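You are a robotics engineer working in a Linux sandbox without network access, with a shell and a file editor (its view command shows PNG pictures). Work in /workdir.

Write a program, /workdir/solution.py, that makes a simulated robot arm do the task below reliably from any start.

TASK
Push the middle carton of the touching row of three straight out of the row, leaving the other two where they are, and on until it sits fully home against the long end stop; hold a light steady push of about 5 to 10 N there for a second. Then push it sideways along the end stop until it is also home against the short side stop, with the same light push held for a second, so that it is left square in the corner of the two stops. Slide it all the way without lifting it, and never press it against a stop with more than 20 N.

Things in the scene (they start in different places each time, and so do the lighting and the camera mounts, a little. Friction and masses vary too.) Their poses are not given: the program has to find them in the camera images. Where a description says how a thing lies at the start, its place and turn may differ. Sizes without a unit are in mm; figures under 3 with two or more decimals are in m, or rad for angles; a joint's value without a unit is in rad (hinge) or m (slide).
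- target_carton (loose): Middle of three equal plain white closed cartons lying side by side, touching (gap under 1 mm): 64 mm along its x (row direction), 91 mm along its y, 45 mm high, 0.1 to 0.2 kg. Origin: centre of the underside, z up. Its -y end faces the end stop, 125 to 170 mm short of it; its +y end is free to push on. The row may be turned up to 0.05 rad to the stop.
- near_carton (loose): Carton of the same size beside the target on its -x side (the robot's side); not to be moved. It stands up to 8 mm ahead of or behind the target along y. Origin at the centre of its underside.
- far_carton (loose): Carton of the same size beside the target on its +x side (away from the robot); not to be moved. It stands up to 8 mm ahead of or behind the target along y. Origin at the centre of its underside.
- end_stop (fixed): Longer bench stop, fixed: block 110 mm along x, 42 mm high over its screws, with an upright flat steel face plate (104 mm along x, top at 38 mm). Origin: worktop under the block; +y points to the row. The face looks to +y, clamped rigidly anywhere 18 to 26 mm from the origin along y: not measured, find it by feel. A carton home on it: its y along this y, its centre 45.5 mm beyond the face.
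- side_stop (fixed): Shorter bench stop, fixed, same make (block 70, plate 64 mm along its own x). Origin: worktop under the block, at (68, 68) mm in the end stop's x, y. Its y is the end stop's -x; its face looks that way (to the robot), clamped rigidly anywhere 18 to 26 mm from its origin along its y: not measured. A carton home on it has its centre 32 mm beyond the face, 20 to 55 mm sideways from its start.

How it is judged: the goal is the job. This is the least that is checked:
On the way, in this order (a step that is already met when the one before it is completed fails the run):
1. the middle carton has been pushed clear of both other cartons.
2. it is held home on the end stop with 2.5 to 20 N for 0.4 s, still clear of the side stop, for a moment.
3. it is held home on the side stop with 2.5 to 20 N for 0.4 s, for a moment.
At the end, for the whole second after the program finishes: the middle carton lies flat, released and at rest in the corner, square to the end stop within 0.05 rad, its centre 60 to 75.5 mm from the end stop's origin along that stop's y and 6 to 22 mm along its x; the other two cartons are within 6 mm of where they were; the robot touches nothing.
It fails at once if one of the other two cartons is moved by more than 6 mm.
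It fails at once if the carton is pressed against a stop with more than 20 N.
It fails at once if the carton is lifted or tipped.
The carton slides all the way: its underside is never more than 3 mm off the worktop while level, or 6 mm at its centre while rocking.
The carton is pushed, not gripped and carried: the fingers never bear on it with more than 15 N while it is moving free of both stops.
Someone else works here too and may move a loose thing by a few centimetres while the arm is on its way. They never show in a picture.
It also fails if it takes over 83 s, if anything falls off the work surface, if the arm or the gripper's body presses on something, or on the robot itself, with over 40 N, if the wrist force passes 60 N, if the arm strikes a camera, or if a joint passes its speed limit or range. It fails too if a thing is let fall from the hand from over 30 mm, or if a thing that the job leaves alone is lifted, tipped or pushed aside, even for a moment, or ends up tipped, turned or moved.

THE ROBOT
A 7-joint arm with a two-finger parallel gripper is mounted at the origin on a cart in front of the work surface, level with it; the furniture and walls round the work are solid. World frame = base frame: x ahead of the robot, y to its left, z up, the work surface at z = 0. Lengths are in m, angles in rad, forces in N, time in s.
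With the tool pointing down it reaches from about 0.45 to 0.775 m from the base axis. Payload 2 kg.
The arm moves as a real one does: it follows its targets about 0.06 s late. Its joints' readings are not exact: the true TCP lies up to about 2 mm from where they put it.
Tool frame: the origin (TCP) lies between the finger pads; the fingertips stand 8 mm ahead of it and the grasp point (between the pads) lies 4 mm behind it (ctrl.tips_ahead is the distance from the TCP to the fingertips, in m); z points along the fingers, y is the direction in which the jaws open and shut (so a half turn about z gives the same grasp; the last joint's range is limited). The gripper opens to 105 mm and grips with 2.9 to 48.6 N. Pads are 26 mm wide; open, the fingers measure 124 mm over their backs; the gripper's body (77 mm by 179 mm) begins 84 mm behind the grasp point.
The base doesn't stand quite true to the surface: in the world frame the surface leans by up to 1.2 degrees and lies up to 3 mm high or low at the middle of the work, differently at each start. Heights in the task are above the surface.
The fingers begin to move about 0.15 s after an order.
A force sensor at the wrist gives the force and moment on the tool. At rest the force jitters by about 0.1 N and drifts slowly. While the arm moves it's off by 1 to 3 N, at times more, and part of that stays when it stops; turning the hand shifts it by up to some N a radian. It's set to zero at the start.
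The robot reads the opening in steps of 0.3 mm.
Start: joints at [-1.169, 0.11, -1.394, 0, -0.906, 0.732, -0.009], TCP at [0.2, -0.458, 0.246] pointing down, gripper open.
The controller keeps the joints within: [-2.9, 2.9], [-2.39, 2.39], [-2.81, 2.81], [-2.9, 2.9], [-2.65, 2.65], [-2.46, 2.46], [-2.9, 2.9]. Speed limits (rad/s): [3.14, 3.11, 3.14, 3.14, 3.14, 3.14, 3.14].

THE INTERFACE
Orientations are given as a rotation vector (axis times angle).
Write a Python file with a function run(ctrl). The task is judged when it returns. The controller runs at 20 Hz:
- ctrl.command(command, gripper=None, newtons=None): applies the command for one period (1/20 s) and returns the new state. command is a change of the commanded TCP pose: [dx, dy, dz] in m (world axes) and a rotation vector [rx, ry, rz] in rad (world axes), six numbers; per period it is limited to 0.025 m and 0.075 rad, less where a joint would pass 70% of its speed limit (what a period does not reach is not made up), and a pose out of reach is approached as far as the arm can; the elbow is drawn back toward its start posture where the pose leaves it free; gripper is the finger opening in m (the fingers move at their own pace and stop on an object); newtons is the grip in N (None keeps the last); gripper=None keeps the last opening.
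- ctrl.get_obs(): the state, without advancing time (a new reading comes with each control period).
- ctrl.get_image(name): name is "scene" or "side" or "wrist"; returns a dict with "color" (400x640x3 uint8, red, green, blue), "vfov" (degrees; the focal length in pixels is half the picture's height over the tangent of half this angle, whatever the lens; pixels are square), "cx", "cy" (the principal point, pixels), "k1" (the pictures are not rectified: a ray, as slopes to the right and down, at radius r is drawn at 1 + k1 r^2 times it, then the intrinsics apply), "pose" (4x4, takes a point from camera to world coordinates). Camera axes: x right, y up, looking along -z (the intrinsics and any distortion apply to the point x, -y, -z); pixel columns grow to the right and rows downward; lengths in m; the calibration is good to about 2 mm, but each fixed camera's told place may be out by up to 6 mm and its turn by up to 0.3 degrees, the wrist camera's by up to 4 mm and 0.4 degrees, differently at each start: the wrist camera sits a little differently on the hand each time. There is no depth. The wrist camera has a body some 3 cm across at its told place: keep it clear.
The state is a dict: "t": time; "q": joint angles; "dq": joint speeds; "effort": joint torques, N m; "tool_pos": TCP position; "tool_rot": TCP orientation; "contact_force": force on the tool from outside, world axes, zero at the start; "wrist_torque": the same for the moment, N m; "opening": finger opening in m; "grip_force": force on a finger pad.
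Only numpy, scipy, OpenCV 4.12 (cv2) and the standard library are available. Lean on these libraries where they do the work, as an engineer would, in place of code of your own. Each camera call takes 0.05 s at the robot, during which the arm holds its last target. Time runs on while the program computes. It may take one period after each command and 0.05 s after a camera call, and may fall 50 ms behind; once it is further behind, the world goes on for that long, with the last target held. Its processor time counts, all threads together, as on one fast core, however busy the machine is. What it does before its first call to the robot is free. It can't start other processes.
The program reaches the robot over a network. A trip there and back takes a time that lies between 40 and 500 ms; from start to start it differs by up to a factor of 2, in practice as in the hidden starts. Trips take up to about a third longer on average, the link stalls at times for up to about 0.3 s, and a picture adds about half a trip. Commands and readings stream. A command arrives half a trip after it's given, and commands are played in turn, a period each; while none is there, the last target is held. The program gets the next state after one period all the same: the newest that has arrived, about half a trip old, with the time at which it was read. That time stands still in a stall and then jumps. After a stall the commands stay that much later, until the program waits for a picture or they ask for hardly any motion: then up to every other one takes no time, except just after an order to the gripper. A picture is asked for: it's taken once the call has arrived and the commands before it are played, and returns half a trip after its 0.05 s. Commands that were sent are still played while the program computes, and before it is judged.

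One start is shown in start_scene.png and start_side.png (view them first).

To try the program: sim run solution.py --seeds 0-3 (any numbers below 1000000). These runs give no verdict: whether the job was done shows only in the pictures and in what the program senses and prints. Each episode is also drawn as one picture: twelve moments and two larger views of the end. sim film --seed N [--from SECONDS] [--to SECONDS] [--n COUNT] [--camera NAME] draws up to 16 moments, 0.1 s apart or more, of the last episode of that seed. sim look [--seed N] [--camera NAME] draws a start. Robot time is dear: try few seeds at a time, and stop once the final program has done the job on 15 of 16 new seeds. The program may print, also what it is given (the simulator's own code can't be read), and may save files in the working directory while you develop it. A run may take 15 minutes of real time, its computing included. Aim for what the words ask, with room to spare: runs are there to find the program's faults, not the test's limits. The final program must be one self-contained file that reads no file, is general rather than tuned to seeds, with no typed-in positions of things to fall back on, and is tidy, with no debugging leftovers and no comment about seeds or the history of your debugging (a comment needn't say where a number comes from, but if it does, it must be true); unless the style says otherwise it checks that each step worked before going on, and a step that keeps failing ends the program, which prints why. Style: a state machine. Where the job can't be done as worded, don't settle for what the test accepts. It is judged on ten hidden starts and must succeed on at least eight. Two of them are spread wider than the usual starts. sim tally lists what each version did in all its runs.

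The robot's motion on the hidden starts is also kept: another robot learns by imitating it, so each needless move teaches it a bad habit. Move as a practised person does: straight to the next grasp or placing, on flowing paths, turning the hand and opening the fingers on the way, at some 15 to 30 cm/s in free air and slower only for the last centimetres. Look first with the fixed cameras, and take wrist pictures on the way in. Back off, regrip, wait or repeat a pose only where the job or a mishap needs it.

View /workdir/start_scene.png

View /workdir/start_side.png

```bash
cd /workdir; ls -la; sim --help; sim run --help; sim look --help; python3 -c "import matplotlib; print('mpl')"; nproc
```

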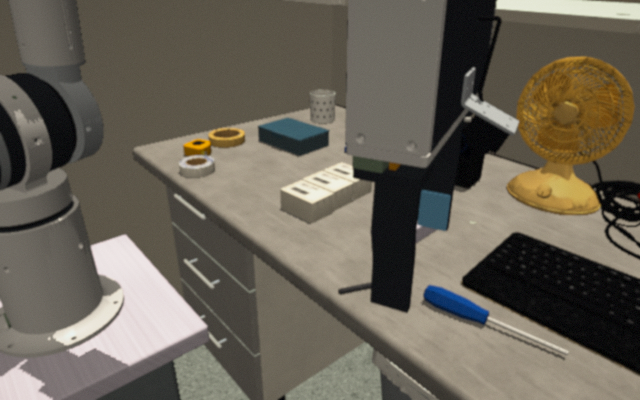

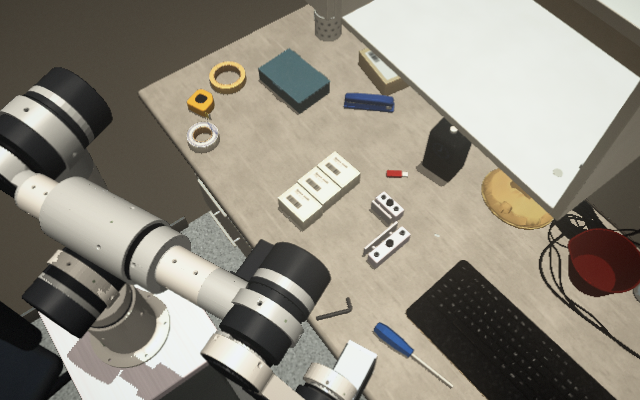

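```text
total 752
drwxr-xr-x  3 agent agent   4096 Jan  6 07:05 .
drwxr-xr-x 23 root  root    4096 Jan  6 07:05 ..
drwxr-xr-x  2 agent agent   4096 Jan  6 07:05 pics
-rw-r--r--  1 agent agent 387969 Jan  1  1970 start_scene.png
-rw-r--r--  1 agent agent 365460 Jan  1  1970 start_side.png
usage: sim [-h] {run,look,film,tally} ...

positional arguments:
  {run,look,film,tally}

options:
  -h, --help            show this help message and exit
usage: sim run [-h] [--seeds SEEDS] [--film] program

positional arguments:
  program

options:
  -h, --help     show this help message and exit
  --seeds SEEDS
  --film
usage: sim look [-h] [--seed SEED] [--camera CAMERA]

options:
  -h, --help       show this help message and exit
  --seed SEED
  --camera CAMERA
4
Traceback (most recent call last):
  File "<string>", line 1, in <module>
    import matplotlib; print('mpl')
    ^^^^^^^^^^^^^^^^^
ModuleNotFoundError: No module named 'matplotlib'
```

```bash
cd /workdir; for s in 1 2 3 4 5 6; do sim look --seed $s --camera side; sim look --seed $s --camera scene; done; sim look --seed 1 --camera wrist; ls pics; sim tally
```

```text
picture: /workdir/pics/look_1.png
picture: /workdir/pics/look_2.png
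picture: /workdir/pics/look_3.png
picture: /workdir/pics/look_4.png
picture: /workdir/pics/look_5.png
picture: /workdir/pics/look_6.png
picture: /workdir/pics/look_7.png
picture: /workdir/pics/look_8.png
picture: /workdir/pics/look_9.png
picture: /workdir/pics/look_10.png
picture: /workdir/pics/look_11.png
picture: /workdir/pics/look_12.png
picture: /workdir/pics/look_13.png
look_1.png
look_10.png
look_11.png
look_12.png
look_13.png
look_2.png
look_3.png
look_4.png
look_5.png
look_6.png
look_7.png
look_8.png
look_9.png
no runs yet
```

```bash
cd /workdir; python3 -c "
import cv2,numpy as np
I=[cv2.imread(f'pics/look_{i}.png') for i in range(1,14)]
print(I[0].shape)
cv2.imwrite('m1.png',np.vstack([np.hstack([I[0],I[2]]),np.hstack([I[4],I[6]]),np.hstack([I[8],I[10]])]))
cv2.imwrite('m2.png',np.vstack([np.hstack([I[1],I[3]]),np.hstack([I[5],I[7]]),np.hstack([I[9],I[12]])]))
"
```

View /workdir/m1.png

View /workdir/m2.png

```text
(400, 640, 3)
```

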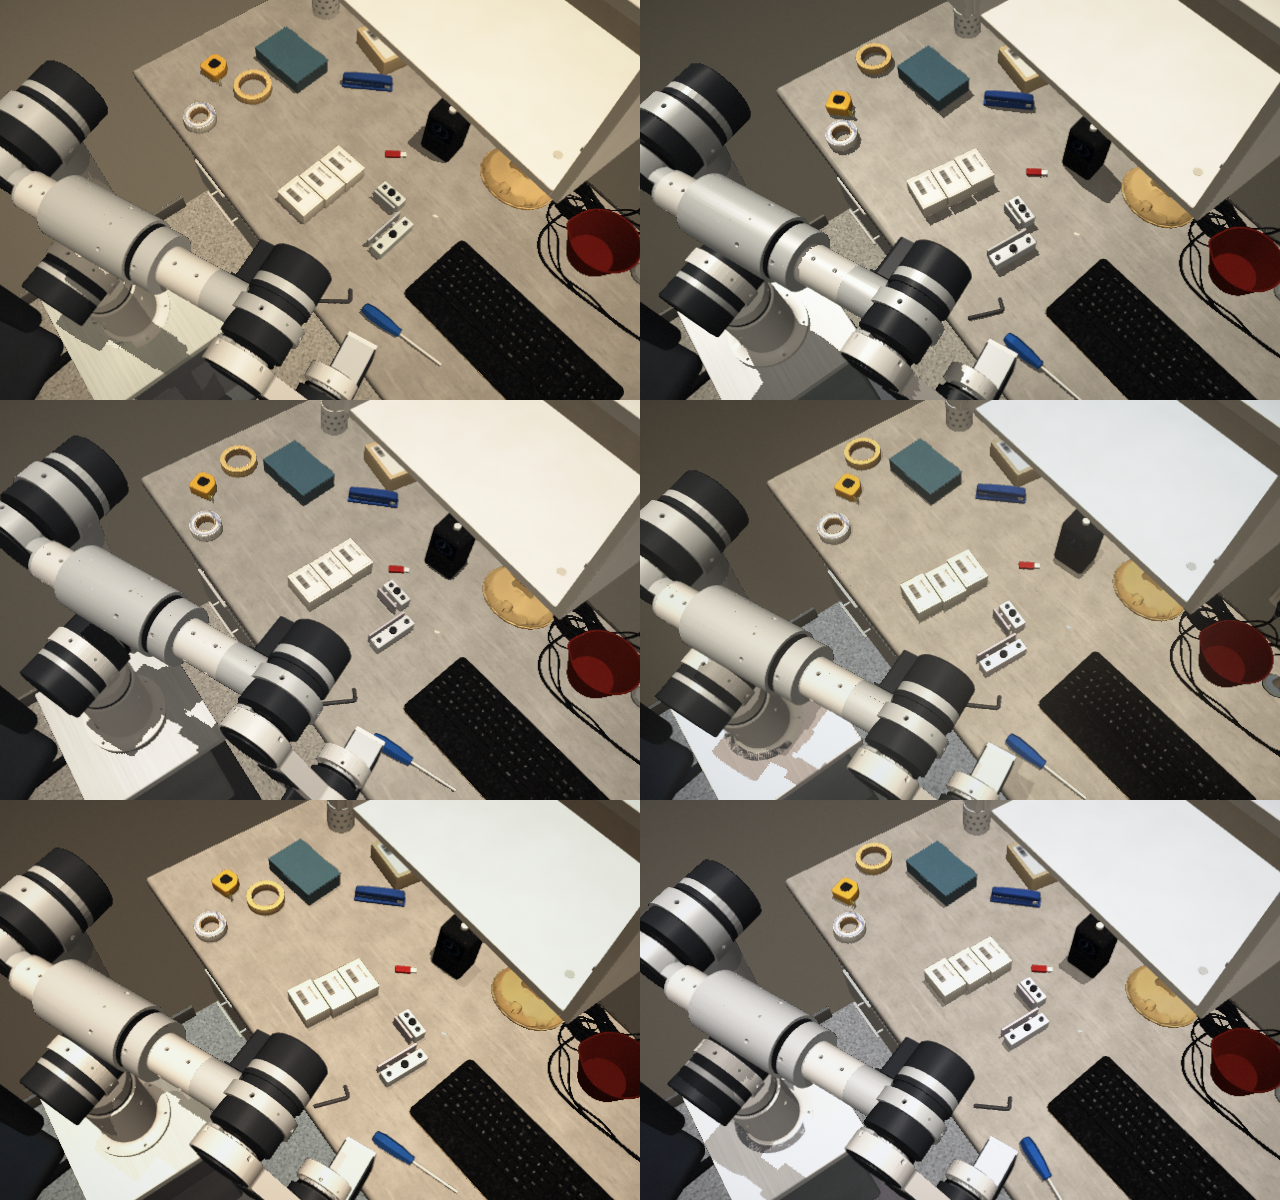

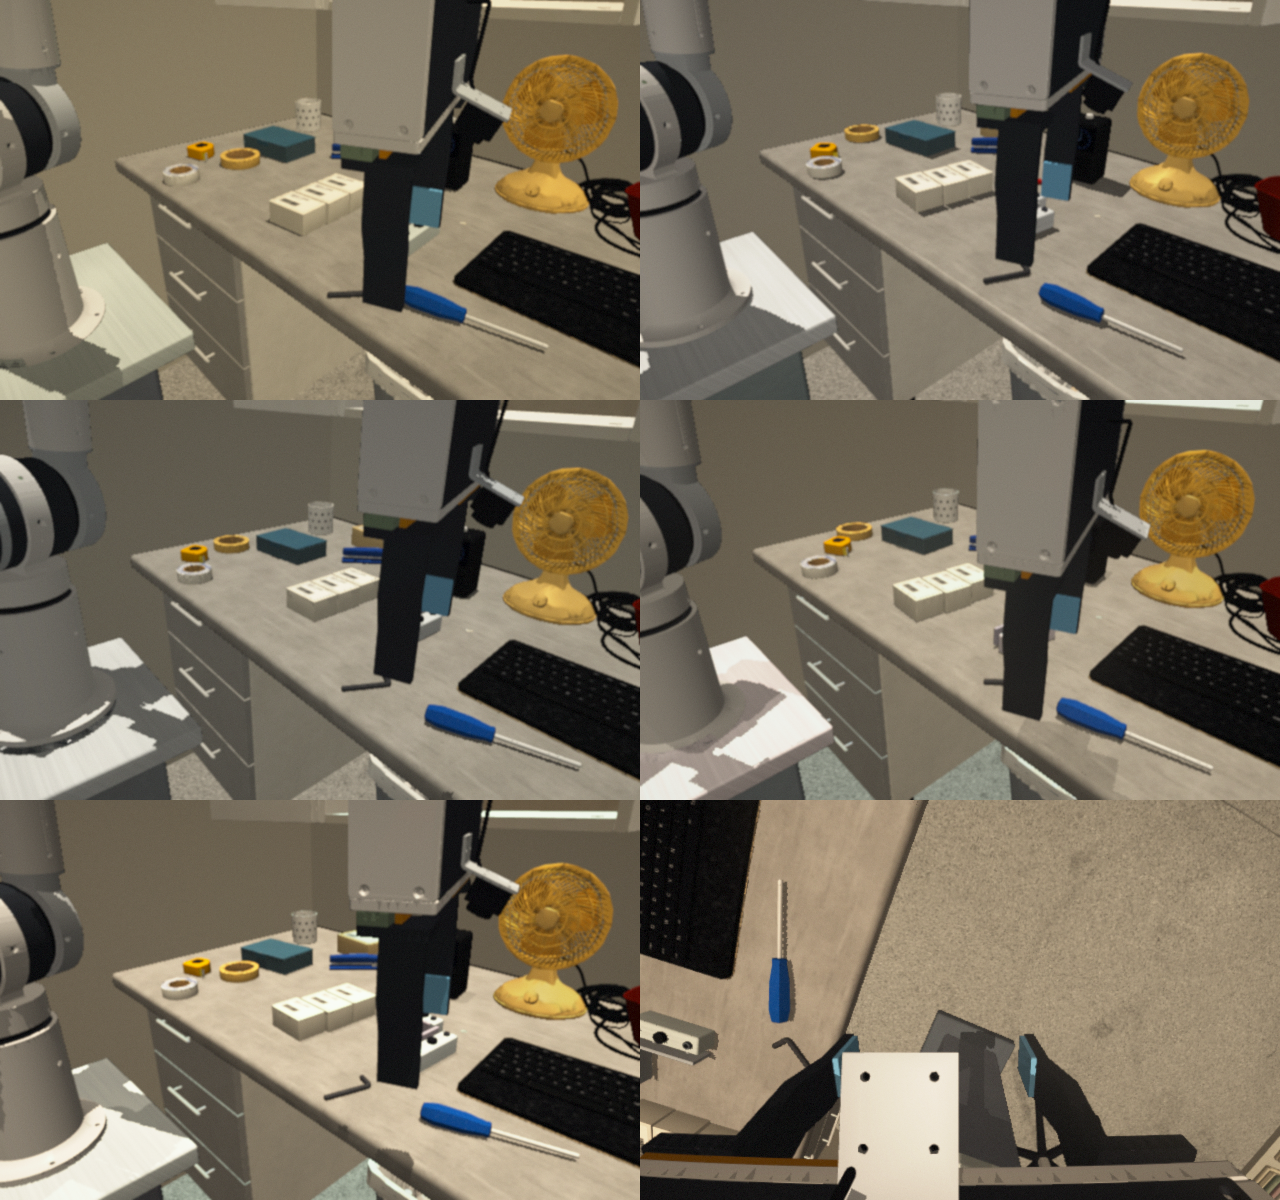

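```bash
cd /workdir; mkdir -p d; cat > p0.py <<'E'
import numpy as np, pickle, time
from scipy.spatial.transform import Rotation as R
np.set_printoptions(precision=4,suppress=True)
def run(ctrl):
    o=ctrl.get_obs(); print(o, [a for a in dir(ctrl) if a[0]!='_'], ctrl.tips_ahead)
    D={}
    for n in ['side','scene','wrist']:
        im=ctrl.get_image(n); D[n]=im
        print(n,{k:v for k,v in im.items() if k!='color'}, ctrl.get_obs()['t'])
    D['o']=o
    print(R.from_rotvec(o['tool_rot']).as_matrix())
    pickle.dump(D,open('d/p0_%d.pkl'%(time.time()*1000),'wb'))
E
sim run p0.py --seeds 0; ls d pics
```

```text
seed 0: ran (2.29 s)
  peaks (forces smoothed over 0.04 s; joint_speed as a share of its limit): {'wrist_N': 0.02, 'joint_speed': 0.0}
  printed:
    {'t': 0.0, 'q': array([-1.1689,  0.1106, -1.3946,  0.0001, -0.9061,  0.7317, -0.0089]), 'dq': array([-0.0014, -0.0005, -0.0015,  0.0009,  0.0006,  0.0008,  0.    ]), 'effort': array([ -0.1636, -29.968 ,  17.6493,  -0.5508,   1.4962,  -0.0234,
             0.0437]), 'tool_pos': array([ 0.1996, -0.4581,  0.2459]), 'tool_rot': array([-1.7211, -2.6269, -0.0013]), 'contact_force': array([0., 0., 0.]), 'wrist_torque': array([-0.0024, -0.0016, -0.0037]), 'grip_force': 0.0, 'opening': 0.105179} ['MotionError', 'command', 'get_image', 'get_obs', 'tips_ahead'] 0.008
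    side {'vfov': 38.800048473425, 'cx': 322.27541881775505, 'cy': 193.65946057743588, 'k1': -0.030274711240280847, 'pose': array([[ 0.784 ,  0.5422, -0.3023,  0.1008],
           [-0.6204,  0.6673, -0.412 , -0.5669],
           [-0.0216,  0.5106,  0.8596,  1.165 ],
           [ 0.    ,  0.    ,  0.    ,  1.    ]])} 0.225
    scene {'vfov': 46.72149818252168, 'cx': 323.65337746211986, 'cy': 194.93439323011276, 'k1': -0.008142956322966065, 'pose': array([[ 0.7387,  0.2968, -0.6052, -0.0612],
           [-0.673 ,  0.2742, -0.687 , -0.6584],
           [-0.0379,  0.9147,  0.4023,  0.4067],
           [ 0.    ,  0.    ,  0.    ,  1.    ]])} 0.5833
    wrist {'vfov': 68.54030108310107, 'cx': 319.82234606467784, 'cy': 202.30247349564016, 'k1': -0.041127475318165914, 'pose': array([[-0.9166,  0.3837,  0.1128,  0.2236],
           [-0.3999, -0.8789, -0.26  , -0.5394],
           [-0.0006, -0.2834,  0.959 ,  0.416 ],
           [ 0.    ,  0.    ,  0.    ,  1.    ]])} 0.9083
    [[-0.3993  0.9168 -0.0005]
     [ 0.9168  0.3993  0.0013]
     [ 0.0014  0.0001 -1.    ]]
1 run
d:
p0_1799219198082.pkl

pics:
look_1.png
look_10.png
look_11.png
look_12.png
look_13.png
look_2.png
look_3.png
look_4.png
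look_5.png
look_6.png
look_7.png
look_8.png
look_9.png
```

```bash
cd /workdir; cat > u.py <<'E'
import numpy as np, cv2, pickle, glob
np.set_printoptions(precision=4,suppress=True,linewidth=160)
def proj(im,P):
    T=np.array(im['pose']); c=(P-T[:3,3])@T[:3,:3]
    x=c[...,0]/-c[...,2]; y=c[...,1]/c[...,2]
    f=200/np.tan(np.radians(im['vfov'])/2); s=1+im['k1']*(x*x+y*y)
    return np.stack([im['cx']+f*s*x,im['cy']+f*s*y],-1)
def rect(im,z,x0,x1,y0,y1,res):
    X,Y=np.meshgrid(np.arange(x0,x1,res),np.arange(y1,y0,-res))
    uv=proj(im,np.stack([X,Y,X*0+z],-1)).astype(np.float32)
    return cv2.remap(im['color'],uv[...,0],uv[...,1],cv2.INTER_CUBIC)
E
python3 -c "
from u import *
D=pickle.load(open(glob.glob('d/p0*')[0],'rb'))
r=rect(D['side'],0.045,0.3,0.9,-0.3,0.3,0.0006)
for v in np.arange(0.3,0.91,0.1):
  p=int((v-0.3)/0.0006); cv2.line(r,(p,0),(p,1000),(0,255,0),1);cv2.line(r,(0,p),(1000,p),(0,255,0),1)
cv2.imwrite('m1.png',r[...,::-1])
"
```

View /workdir/m1.png

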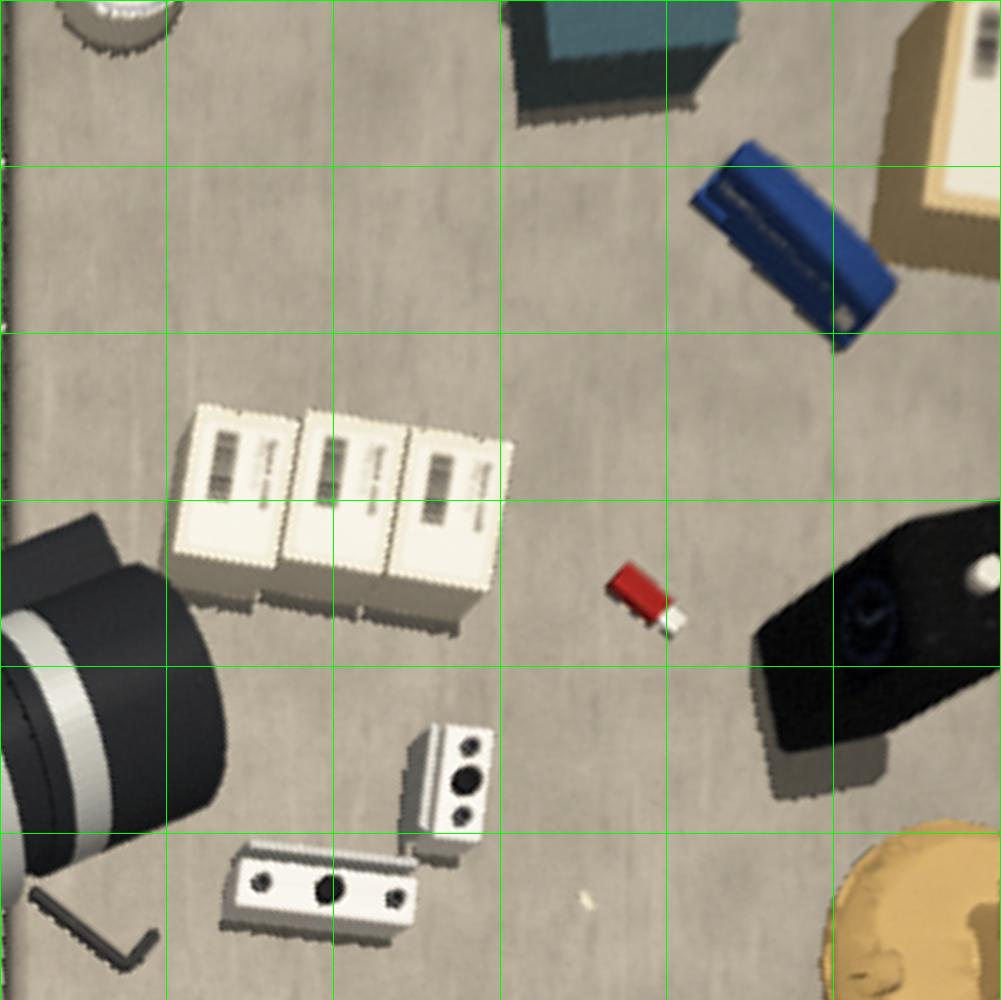

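```bash
cd /workdir; cat > p1.py <<'E'
import numpy as np, pickle, time
from scipy.spatial.transform import Rotation as R
np.set_printoptions(precision=4,suppress=True)
def run(ctrl):
    o=ctrl.get_obs(); S={'p':o['tool_pos'].copy(),'r':R.from_rotvec(o['tool_rot'])}; L=[];I=[]
    def down(a): return R.from_euler('z',a)*R.from_matrix([[0,1,0],[1,0,0],[0,0,-1]])
    def cmd(p,r,g=None):
        o=ctrl.command(np.r_[p-S['p'],(r*S['r'].inv()).as_rotvec()],gripper=g); S['p']=p;S['r']=r;L.append((p,o));return o
    def go(p,a,T,g=None,w=8):
        p0,r0=S['p'],S['r']; d=(down(a)*r0.inv()).as_rotvec(); n=int(T*20)
        for i in range(1,n+1):
            s=(1-np.cos(np.pi*i/n))/2; cmd(p0+s*(np.array(p)-p0),R.from_rotvec(d*s)*r0,g if i==1 else None)
        for i in range(w): o=cmd(S['p'],S['r'])
        print(o['t'],o['tool_pos']-S['p'],o['contact_force'],o['q'],o['opening'])
    def snap(*ns):
        for n in ns: I.append((n,ctrl.get_image(n),ctrl.get_obs()))
    a=-0.15; ey=np.array([-np.sin(a),np.cos(a),0]); c=np.array([.506,.003,0])
    go([.49,-.13,.2],a,2.5,0.025); snap('wrist')
    go(c+[0,0,.16],a,1.2); snap('wrist')
    go(c+ey*.07+[0,0,.12],a,1.); snap('wrist','scene')
    go(c+ey*.08+[0,0,.07],a,.8); snap('wrist')
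    go(c+ey*.08+[0,0,.025],a,.8); snap('wrist','scene','side')
    go(c+ey*.08+[0,0,.1],a,.8)
    go([.44,-.16,.1],a+np.pi/2,2); snap('wrist','scene','side')
    go([.2,-.458,.246],-.75,3); snap('scene')
    go([.2,-.458,.246],-.75,.2,0.0,12); snap('scene')
    pickle.dump((L,I),open('d/p1.pkl','wb'))
E
sim run p1.py --seeds 0; python3 -c "
from u import *
L,I=pickle.load(open('d/p1.pkl','rb'))
A=[i[1]['color'][...,::-1] for i in I]+[I[0][1]['color']*0]
cv2.imwrite('m1.png',np.vstack([np.hstack(A[i:i+2]) for i in range(0,6,2)]))
cv2.imwrite('m2.png',np.vstack([np.hstack(A[i:i+2]) for i in range(6,14,2)]))
"
```

View /workdir/m1.png

View /workdir/m2.png

```text
seed 0: ran (21.87 s)
  peaks (forces smoothed over 0.04 s; joint_speed as a share of its limit): {'wrist_N': 0.99, 'joint_speed': 0.53}
  printed:
    2.8083 [-0.0003  0.0007  0.0006] [ 3.9077 -1.9581 -0.1635] [-0.2671  0.143  -1.4634  0.0001 -0.8705  0.6648  1.4535] 0.025016999999999998
    4.7833 [0.0001 0.0003 0.0007] [ 3.7323 -1.9589 -0.2306] [-0.0013  0.1658 -1.5307 -0.0013 -0.8404  0.6049  1.7188] 0.025016999999999998
    6.5167 [-0.0003 -0.0003  0.0001] [ 3.8516 -2.0688 -0.0638] [ 0.1316  0.238  -1.5447 -0.0023 -0.797   0.5635  1.8521] 0.025016999999999998
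    8.425 [-0.0002 -0.0001  0.    ] [ 3.8582 -2.0608  0.1339] [ 0.1493  0.2974 -1.5949 -0.0011 -0.7513  0.4995  1.8704] 0.025016999999999998
    9.9583 [-0.0002 -0.0001  0.0001] [ 3.9484 -2.0371  0.1201] [ 0.1493  0.355  -1.6357 -0.0011 -0.7089  0.4432  1.8707] 0.025016999999999998
    12.15 [ 0.0006 -0.      0.0014] [ 4.084  -2.0023 -0.2078] [ 0.1493  0.263  -1.5601 -0.0011 -0.7781  0.5393  1.8707] 0.025016999999999998
    14.5417 [0.0003 0.0004 0.0012] [-7.4621 -2.5169 -0.0525] [-0.3563  0.1222 -1.7191 -0.0011 -0.8134  0.4872 -0.209 ] 0.025016999999999998
    18.9917 [0.0003 0.0005 0.0004] [ 6.5024 -6.3119 -0.1388] [-1.1673  0.1084 -1.3961  0.0002 -0.9047  0.7329  1.1538] 0.025016999999999998
    20.125 [ 0.     -0.0003  0.0006] [ 6.3129 -5.9807 -0.0572] [-1.1673  0.1092 -1.3949 -0.0012 -0.9041  0.7329  1.1538] 0.000538
seed 0 drawn, picture: /workdir/pics/film_2_0.png
1 run
```

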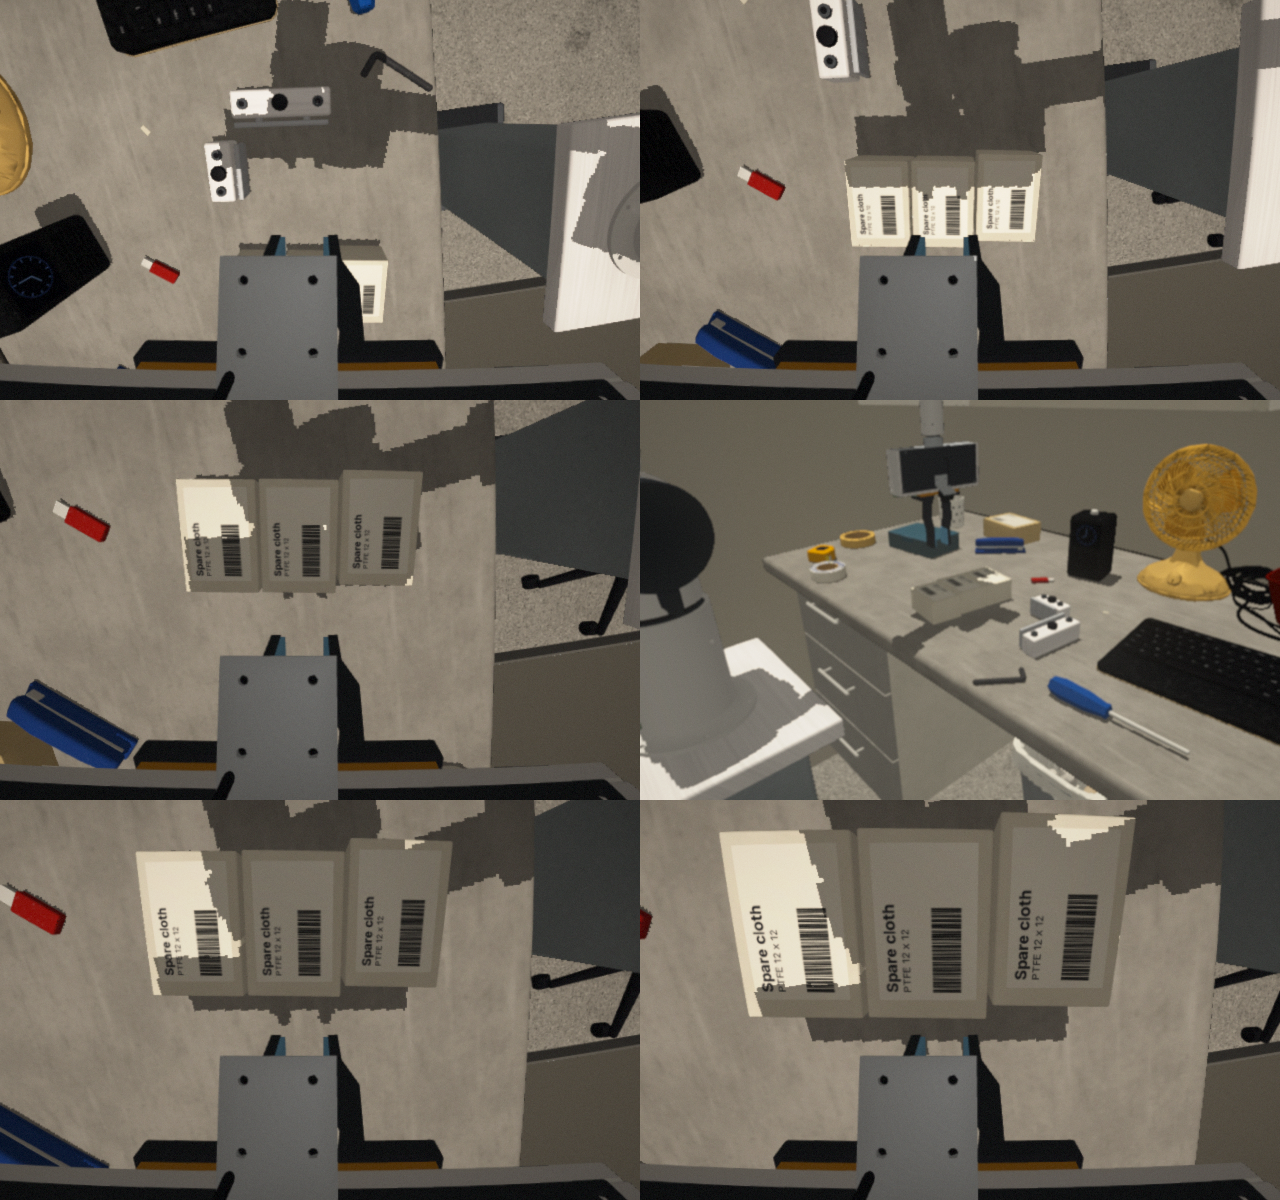

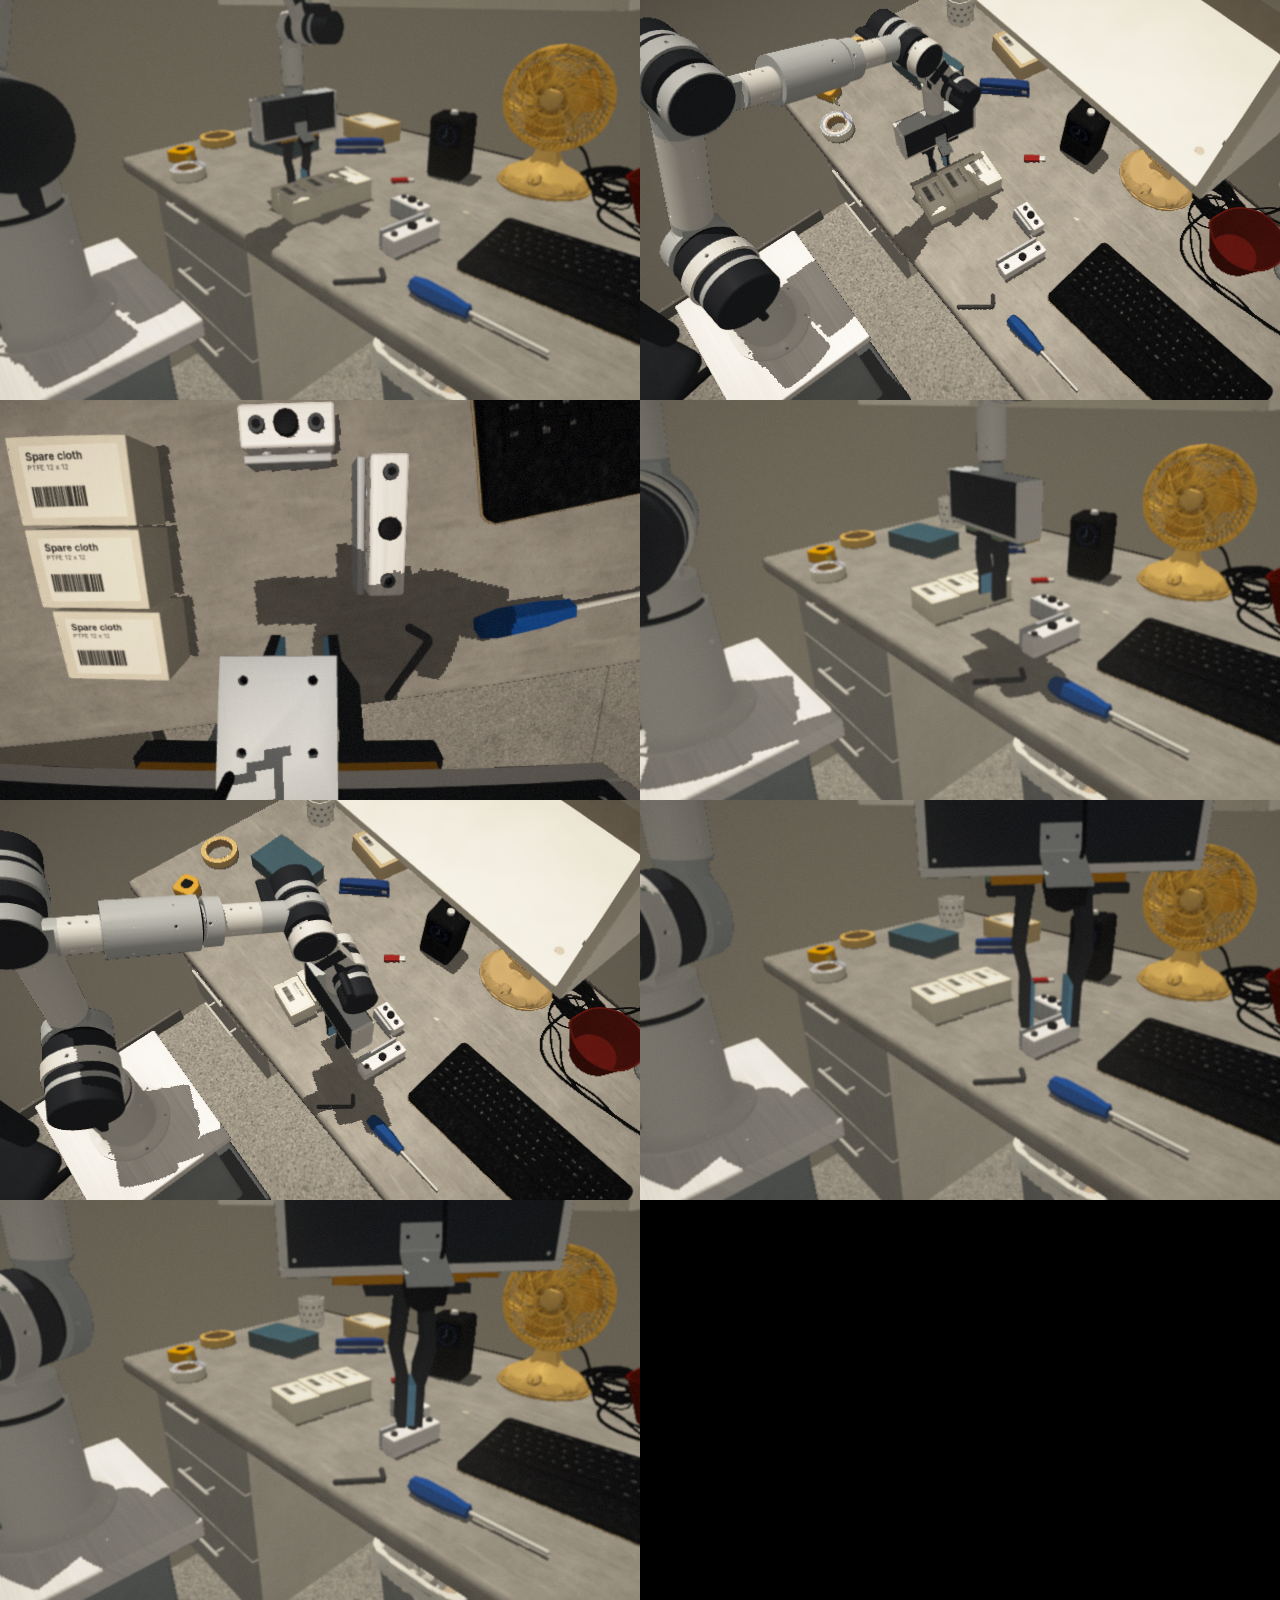

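```bash
cd /workdir; python3 -c "
from u import *
from scipy.spatial.transform import Rotation as R
L,I=pickle.load(open('d/p1.pkl','rb'))
out=[]
for k in (11,12):
  n,im,o=I[k]; Rm=R.from_rotvec(o['tool_rot']).as_matrix()
  Y,Z=np.meshgrid(np.arange(-.05,.05,.0002),np.arange(-.11,.02,.0002))
  P=np.stack([Y*0-.013,Y,Z],-1)@Rm.T+o['tool_pos']
  uv=proj(im,P).astype(np.float32); r=cv2.remap(im['color'],uv[...,0],uv[...,1],cv2.INTER_CUBIC)
  r=(255*(r/255.)**.6).astype(np.uint8)
  r[::50,::3]=(0,255,0); r[::3,::50]=(0,255,0); out.append(r)
cv2.imwrite('m1.png',np.hstack(out)[...,::-1])
n,im,o=I[5]; Rm=R.from_rotvec(o['tool_rot']).as_matrix()
T=np.array(im['pose']); print(Rm.T@(T[:3,3]-o['tool_pos']), Rm.T@T[:3,:3])
c=cv2.resize(im['color'][190:290,230:390],None,fx=6,fy=6,interpolation=cv2.INTER_CUBIC);c=(255*(c/255.)**.6).astype(np.uint8)
for x in (-.013,.013):
 for y in (-.0125,.0125,-.022,.022):
  uv=proj(im,Rm@np.array([x,y,.008])+o['tool_pos']); print(uv); cv2.circle(c,tuple(((uv-[230,190]+.5)*6).astype(int)),3,(255,0,0),-1)
n,im,o=I[8]
d=cv2.resize(im['color'][0:200,220:460],None,fx=4,fy=4,interpolation=cv2.INTER_CUBIC)
cv2.imwrite('m2.png',np.vstack([c,d])[...,::-1])
for p,o in L[:70:2]: print(o['t'],p,o['tool_pos'],o['contact_force'])
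"
```

View /workdir/m1.png

View /workdir/m2.png

```text
[-0.0838 -0.0104 -0.1702] [[-0.0006 -0.9594 -0.2821]
 [-1.      0.0007 -0.0003]
 [ 0.0005  0.2821 -0.9594]]
[323.1286 229.4836]
[284.7448 229.4389]
[337.7204 229.4906]
[270.1898 229.4119]
[322.9779 265.2839]
[286.0692 265.2207]
[337.0086 265.2863]
[272.0716 265.175 ]
0.0 [ 0.1999 -0.4578  0.2458] [ 0.1996 -0.4581  0.2459] [0. 0. 0.]
0.05 [ 0.2022 -0.4552  0.2455] [ 0.1996 -0.4581  0.2459] [-0.0216 -0.0043  0.0071]
0.1583 [ 0.2067 -0.4501  0.2448] [ 0.1996 -0.4581  0.2459] [-0.0886  0.0757 -0.1074]
0.2417 [ 0.2134 -0.4425  0.2437] [ 0.1997 -0.4581  0.2462] [-0.6034 -0.1271 -0.4409]
0.35 [ 0.2222 -0.4326  0.2423] [ 0.2027 -0.4556  0.247 ] [-0.2902  1.1577  0.8317]
0.4583 [ 0.2329 -0.4205  0.2406] [ 0.2088 -0.4489  0.2459] [0.2191 0.2027 0.2467]
0.5667 [ 0.2454 -0.4064  0.2386] [ 0.2159 -0.4408  0.2444] [ 0.0124  0.7259 -1.671 ]
0.6417 [ 0.2595 -0.3905  0.2364] [ 0.2228 -0.4329  0.2433] [-0.2253  1.2672  0.2295]
0.7167 [ 0.2749 -0.3731  0.234 ] [ 0.2309 -0.4238  0.2421] [-0.9378 -1.2094 -0.031 ]
0.8667 [ 0.2914 -0.3545  0.2314] [ 0.2499 -0.4024  0.2392] [ 0.1005 -1.1473 -0.9028]
0.95 [ 0.3087 -0.3349  0.2286] [ 0.2619 -0.3888  0.2374] [-0.0227 -1.5222 -1.1252]
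1.0583 [ 0.3266 -0.3146  0.2258] [ 0.2789 -0.3697  0.2347] [0.8093 0.7826 0.0012]
1.1417 [ 0.3448 -0.2941  0.2229] [ 0.2928 -0.3539  0.2326] [1.6122 0.5147 0.2458]
1.2417 [ 0.363  -0.2735  0.2201] [ 0.3103 -0.3342  0.2299] [ 0.4928  0.5354 -0.2983]
1.3583 [ 0.3809 -0.2533  0.2172] [ 0.3311 -0.3102  0.2265] [ 1.8498  2.1408 -1.5516]
1.4667 [ 0.3983 -0.2337  0.2145] [ 0.3502 -0.2872  0.2239] [ 2.4905 -0.9246 -0.8364]
1.5417 [ 0.4148 -0.215   0.2119] [ 0.3631 -0.2712  0.2232] [1.7475 0.7774 0.201 ]
1.6583 [ 0.4301 -0.1976  0.2095] [ 0.3828 -0.247   0.2196] [ 3.4217 -1.1562  1.2869]
1.7667 [ 0.4442 -0.1818  0.2072] [ 0.3993 -0.2249  0.2143] [ 2.2272  1.3875 -1.3519]
1.8667 [ 0.4567 -0.1677  0.2053] [ 0.4154 -0.2067  0.2114] [ 4.023  -1.5446  0.0475]
1.9417 [ 0.4674 -0.1555  0.2036] [ 0.4265 -0.1947  0.2098] [ 4.9786 -1.4471 -0.4806]
2.0583 [ 0.4762 -0.1456  0.2022] [ 0.4426 -0.1776  0.2074] [ 3.8085 -1.3243  0.1824]
2.125 [ 0.4829 -0.138   0.2011] [ 0.4515 -0.1684  0.2061] [ 2.6522 -1.0468  0.309 ]
2.2333 [ 0.4874 -0.1329  0.2004] [ 0.4635 -0.155   0.2042] [ 3.675  -0.9201  0.3358]
2.35 [ 0.4897 -0.1303  0.2   ] [ 0.4738 -0.1434  0.2025] [ 4.0414 -1.5395 -0.5476]
2.4583 [ 0.49 -0.13  0.2 ] [ 0.4809 -0.1355  0.2015] [ 3.6488 -1.5187 -0.6003]
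2.5417 [ 0.49 -0.13  0.2 ] [ 0.4854 -0.1317  0.2011] [ 2.8782 -1.8924  0.0646]
2.6667 [ 0.49 -0.13  0.2 ] [ 0.4891 -0.1293  0.2006] [ 4.1116 -1.7255 -0.2525]
2.75 [ 0.49 -0.13  0.2 ] [ 0.4895 -0.1293  0.2005] [ 3.8424 -1.7762 -0.3809]
3.2 [ 0.4901 -0.1294  0.1998] [ 0.4901 -0.13    0.2006] [ 3.9106 -2.1126 -0.1756]
3.325 [ 0.4906 -0.1249  0.1985] [ 0.4901 -0.13    0.2006] [ 4.0365 -2.0749 -0.2203]
3.4333 [ 0.4917 -0.1163  0.1959] [ 0.4901 -0.13    0.2006] [ 3.9346 -1.9962 -0.0678]
3.525 [ 0.4931 -0.104   0.1922] [ 0.4905 -0.129   0.2006] [ 4.1566 -2.3694 -0.5731]
3.6333 [ 0.4949 -0.0889  0.1877] [ 0.4921 -0.1233  0.2003] [ 3.0869 -2.6938 -0.9172]
3.7083 [ 0.497  -0.0722  0.1826] [ 0.4931 -0.1167  0.1978] [ 3.8781 -3.1747  0.2315]
```

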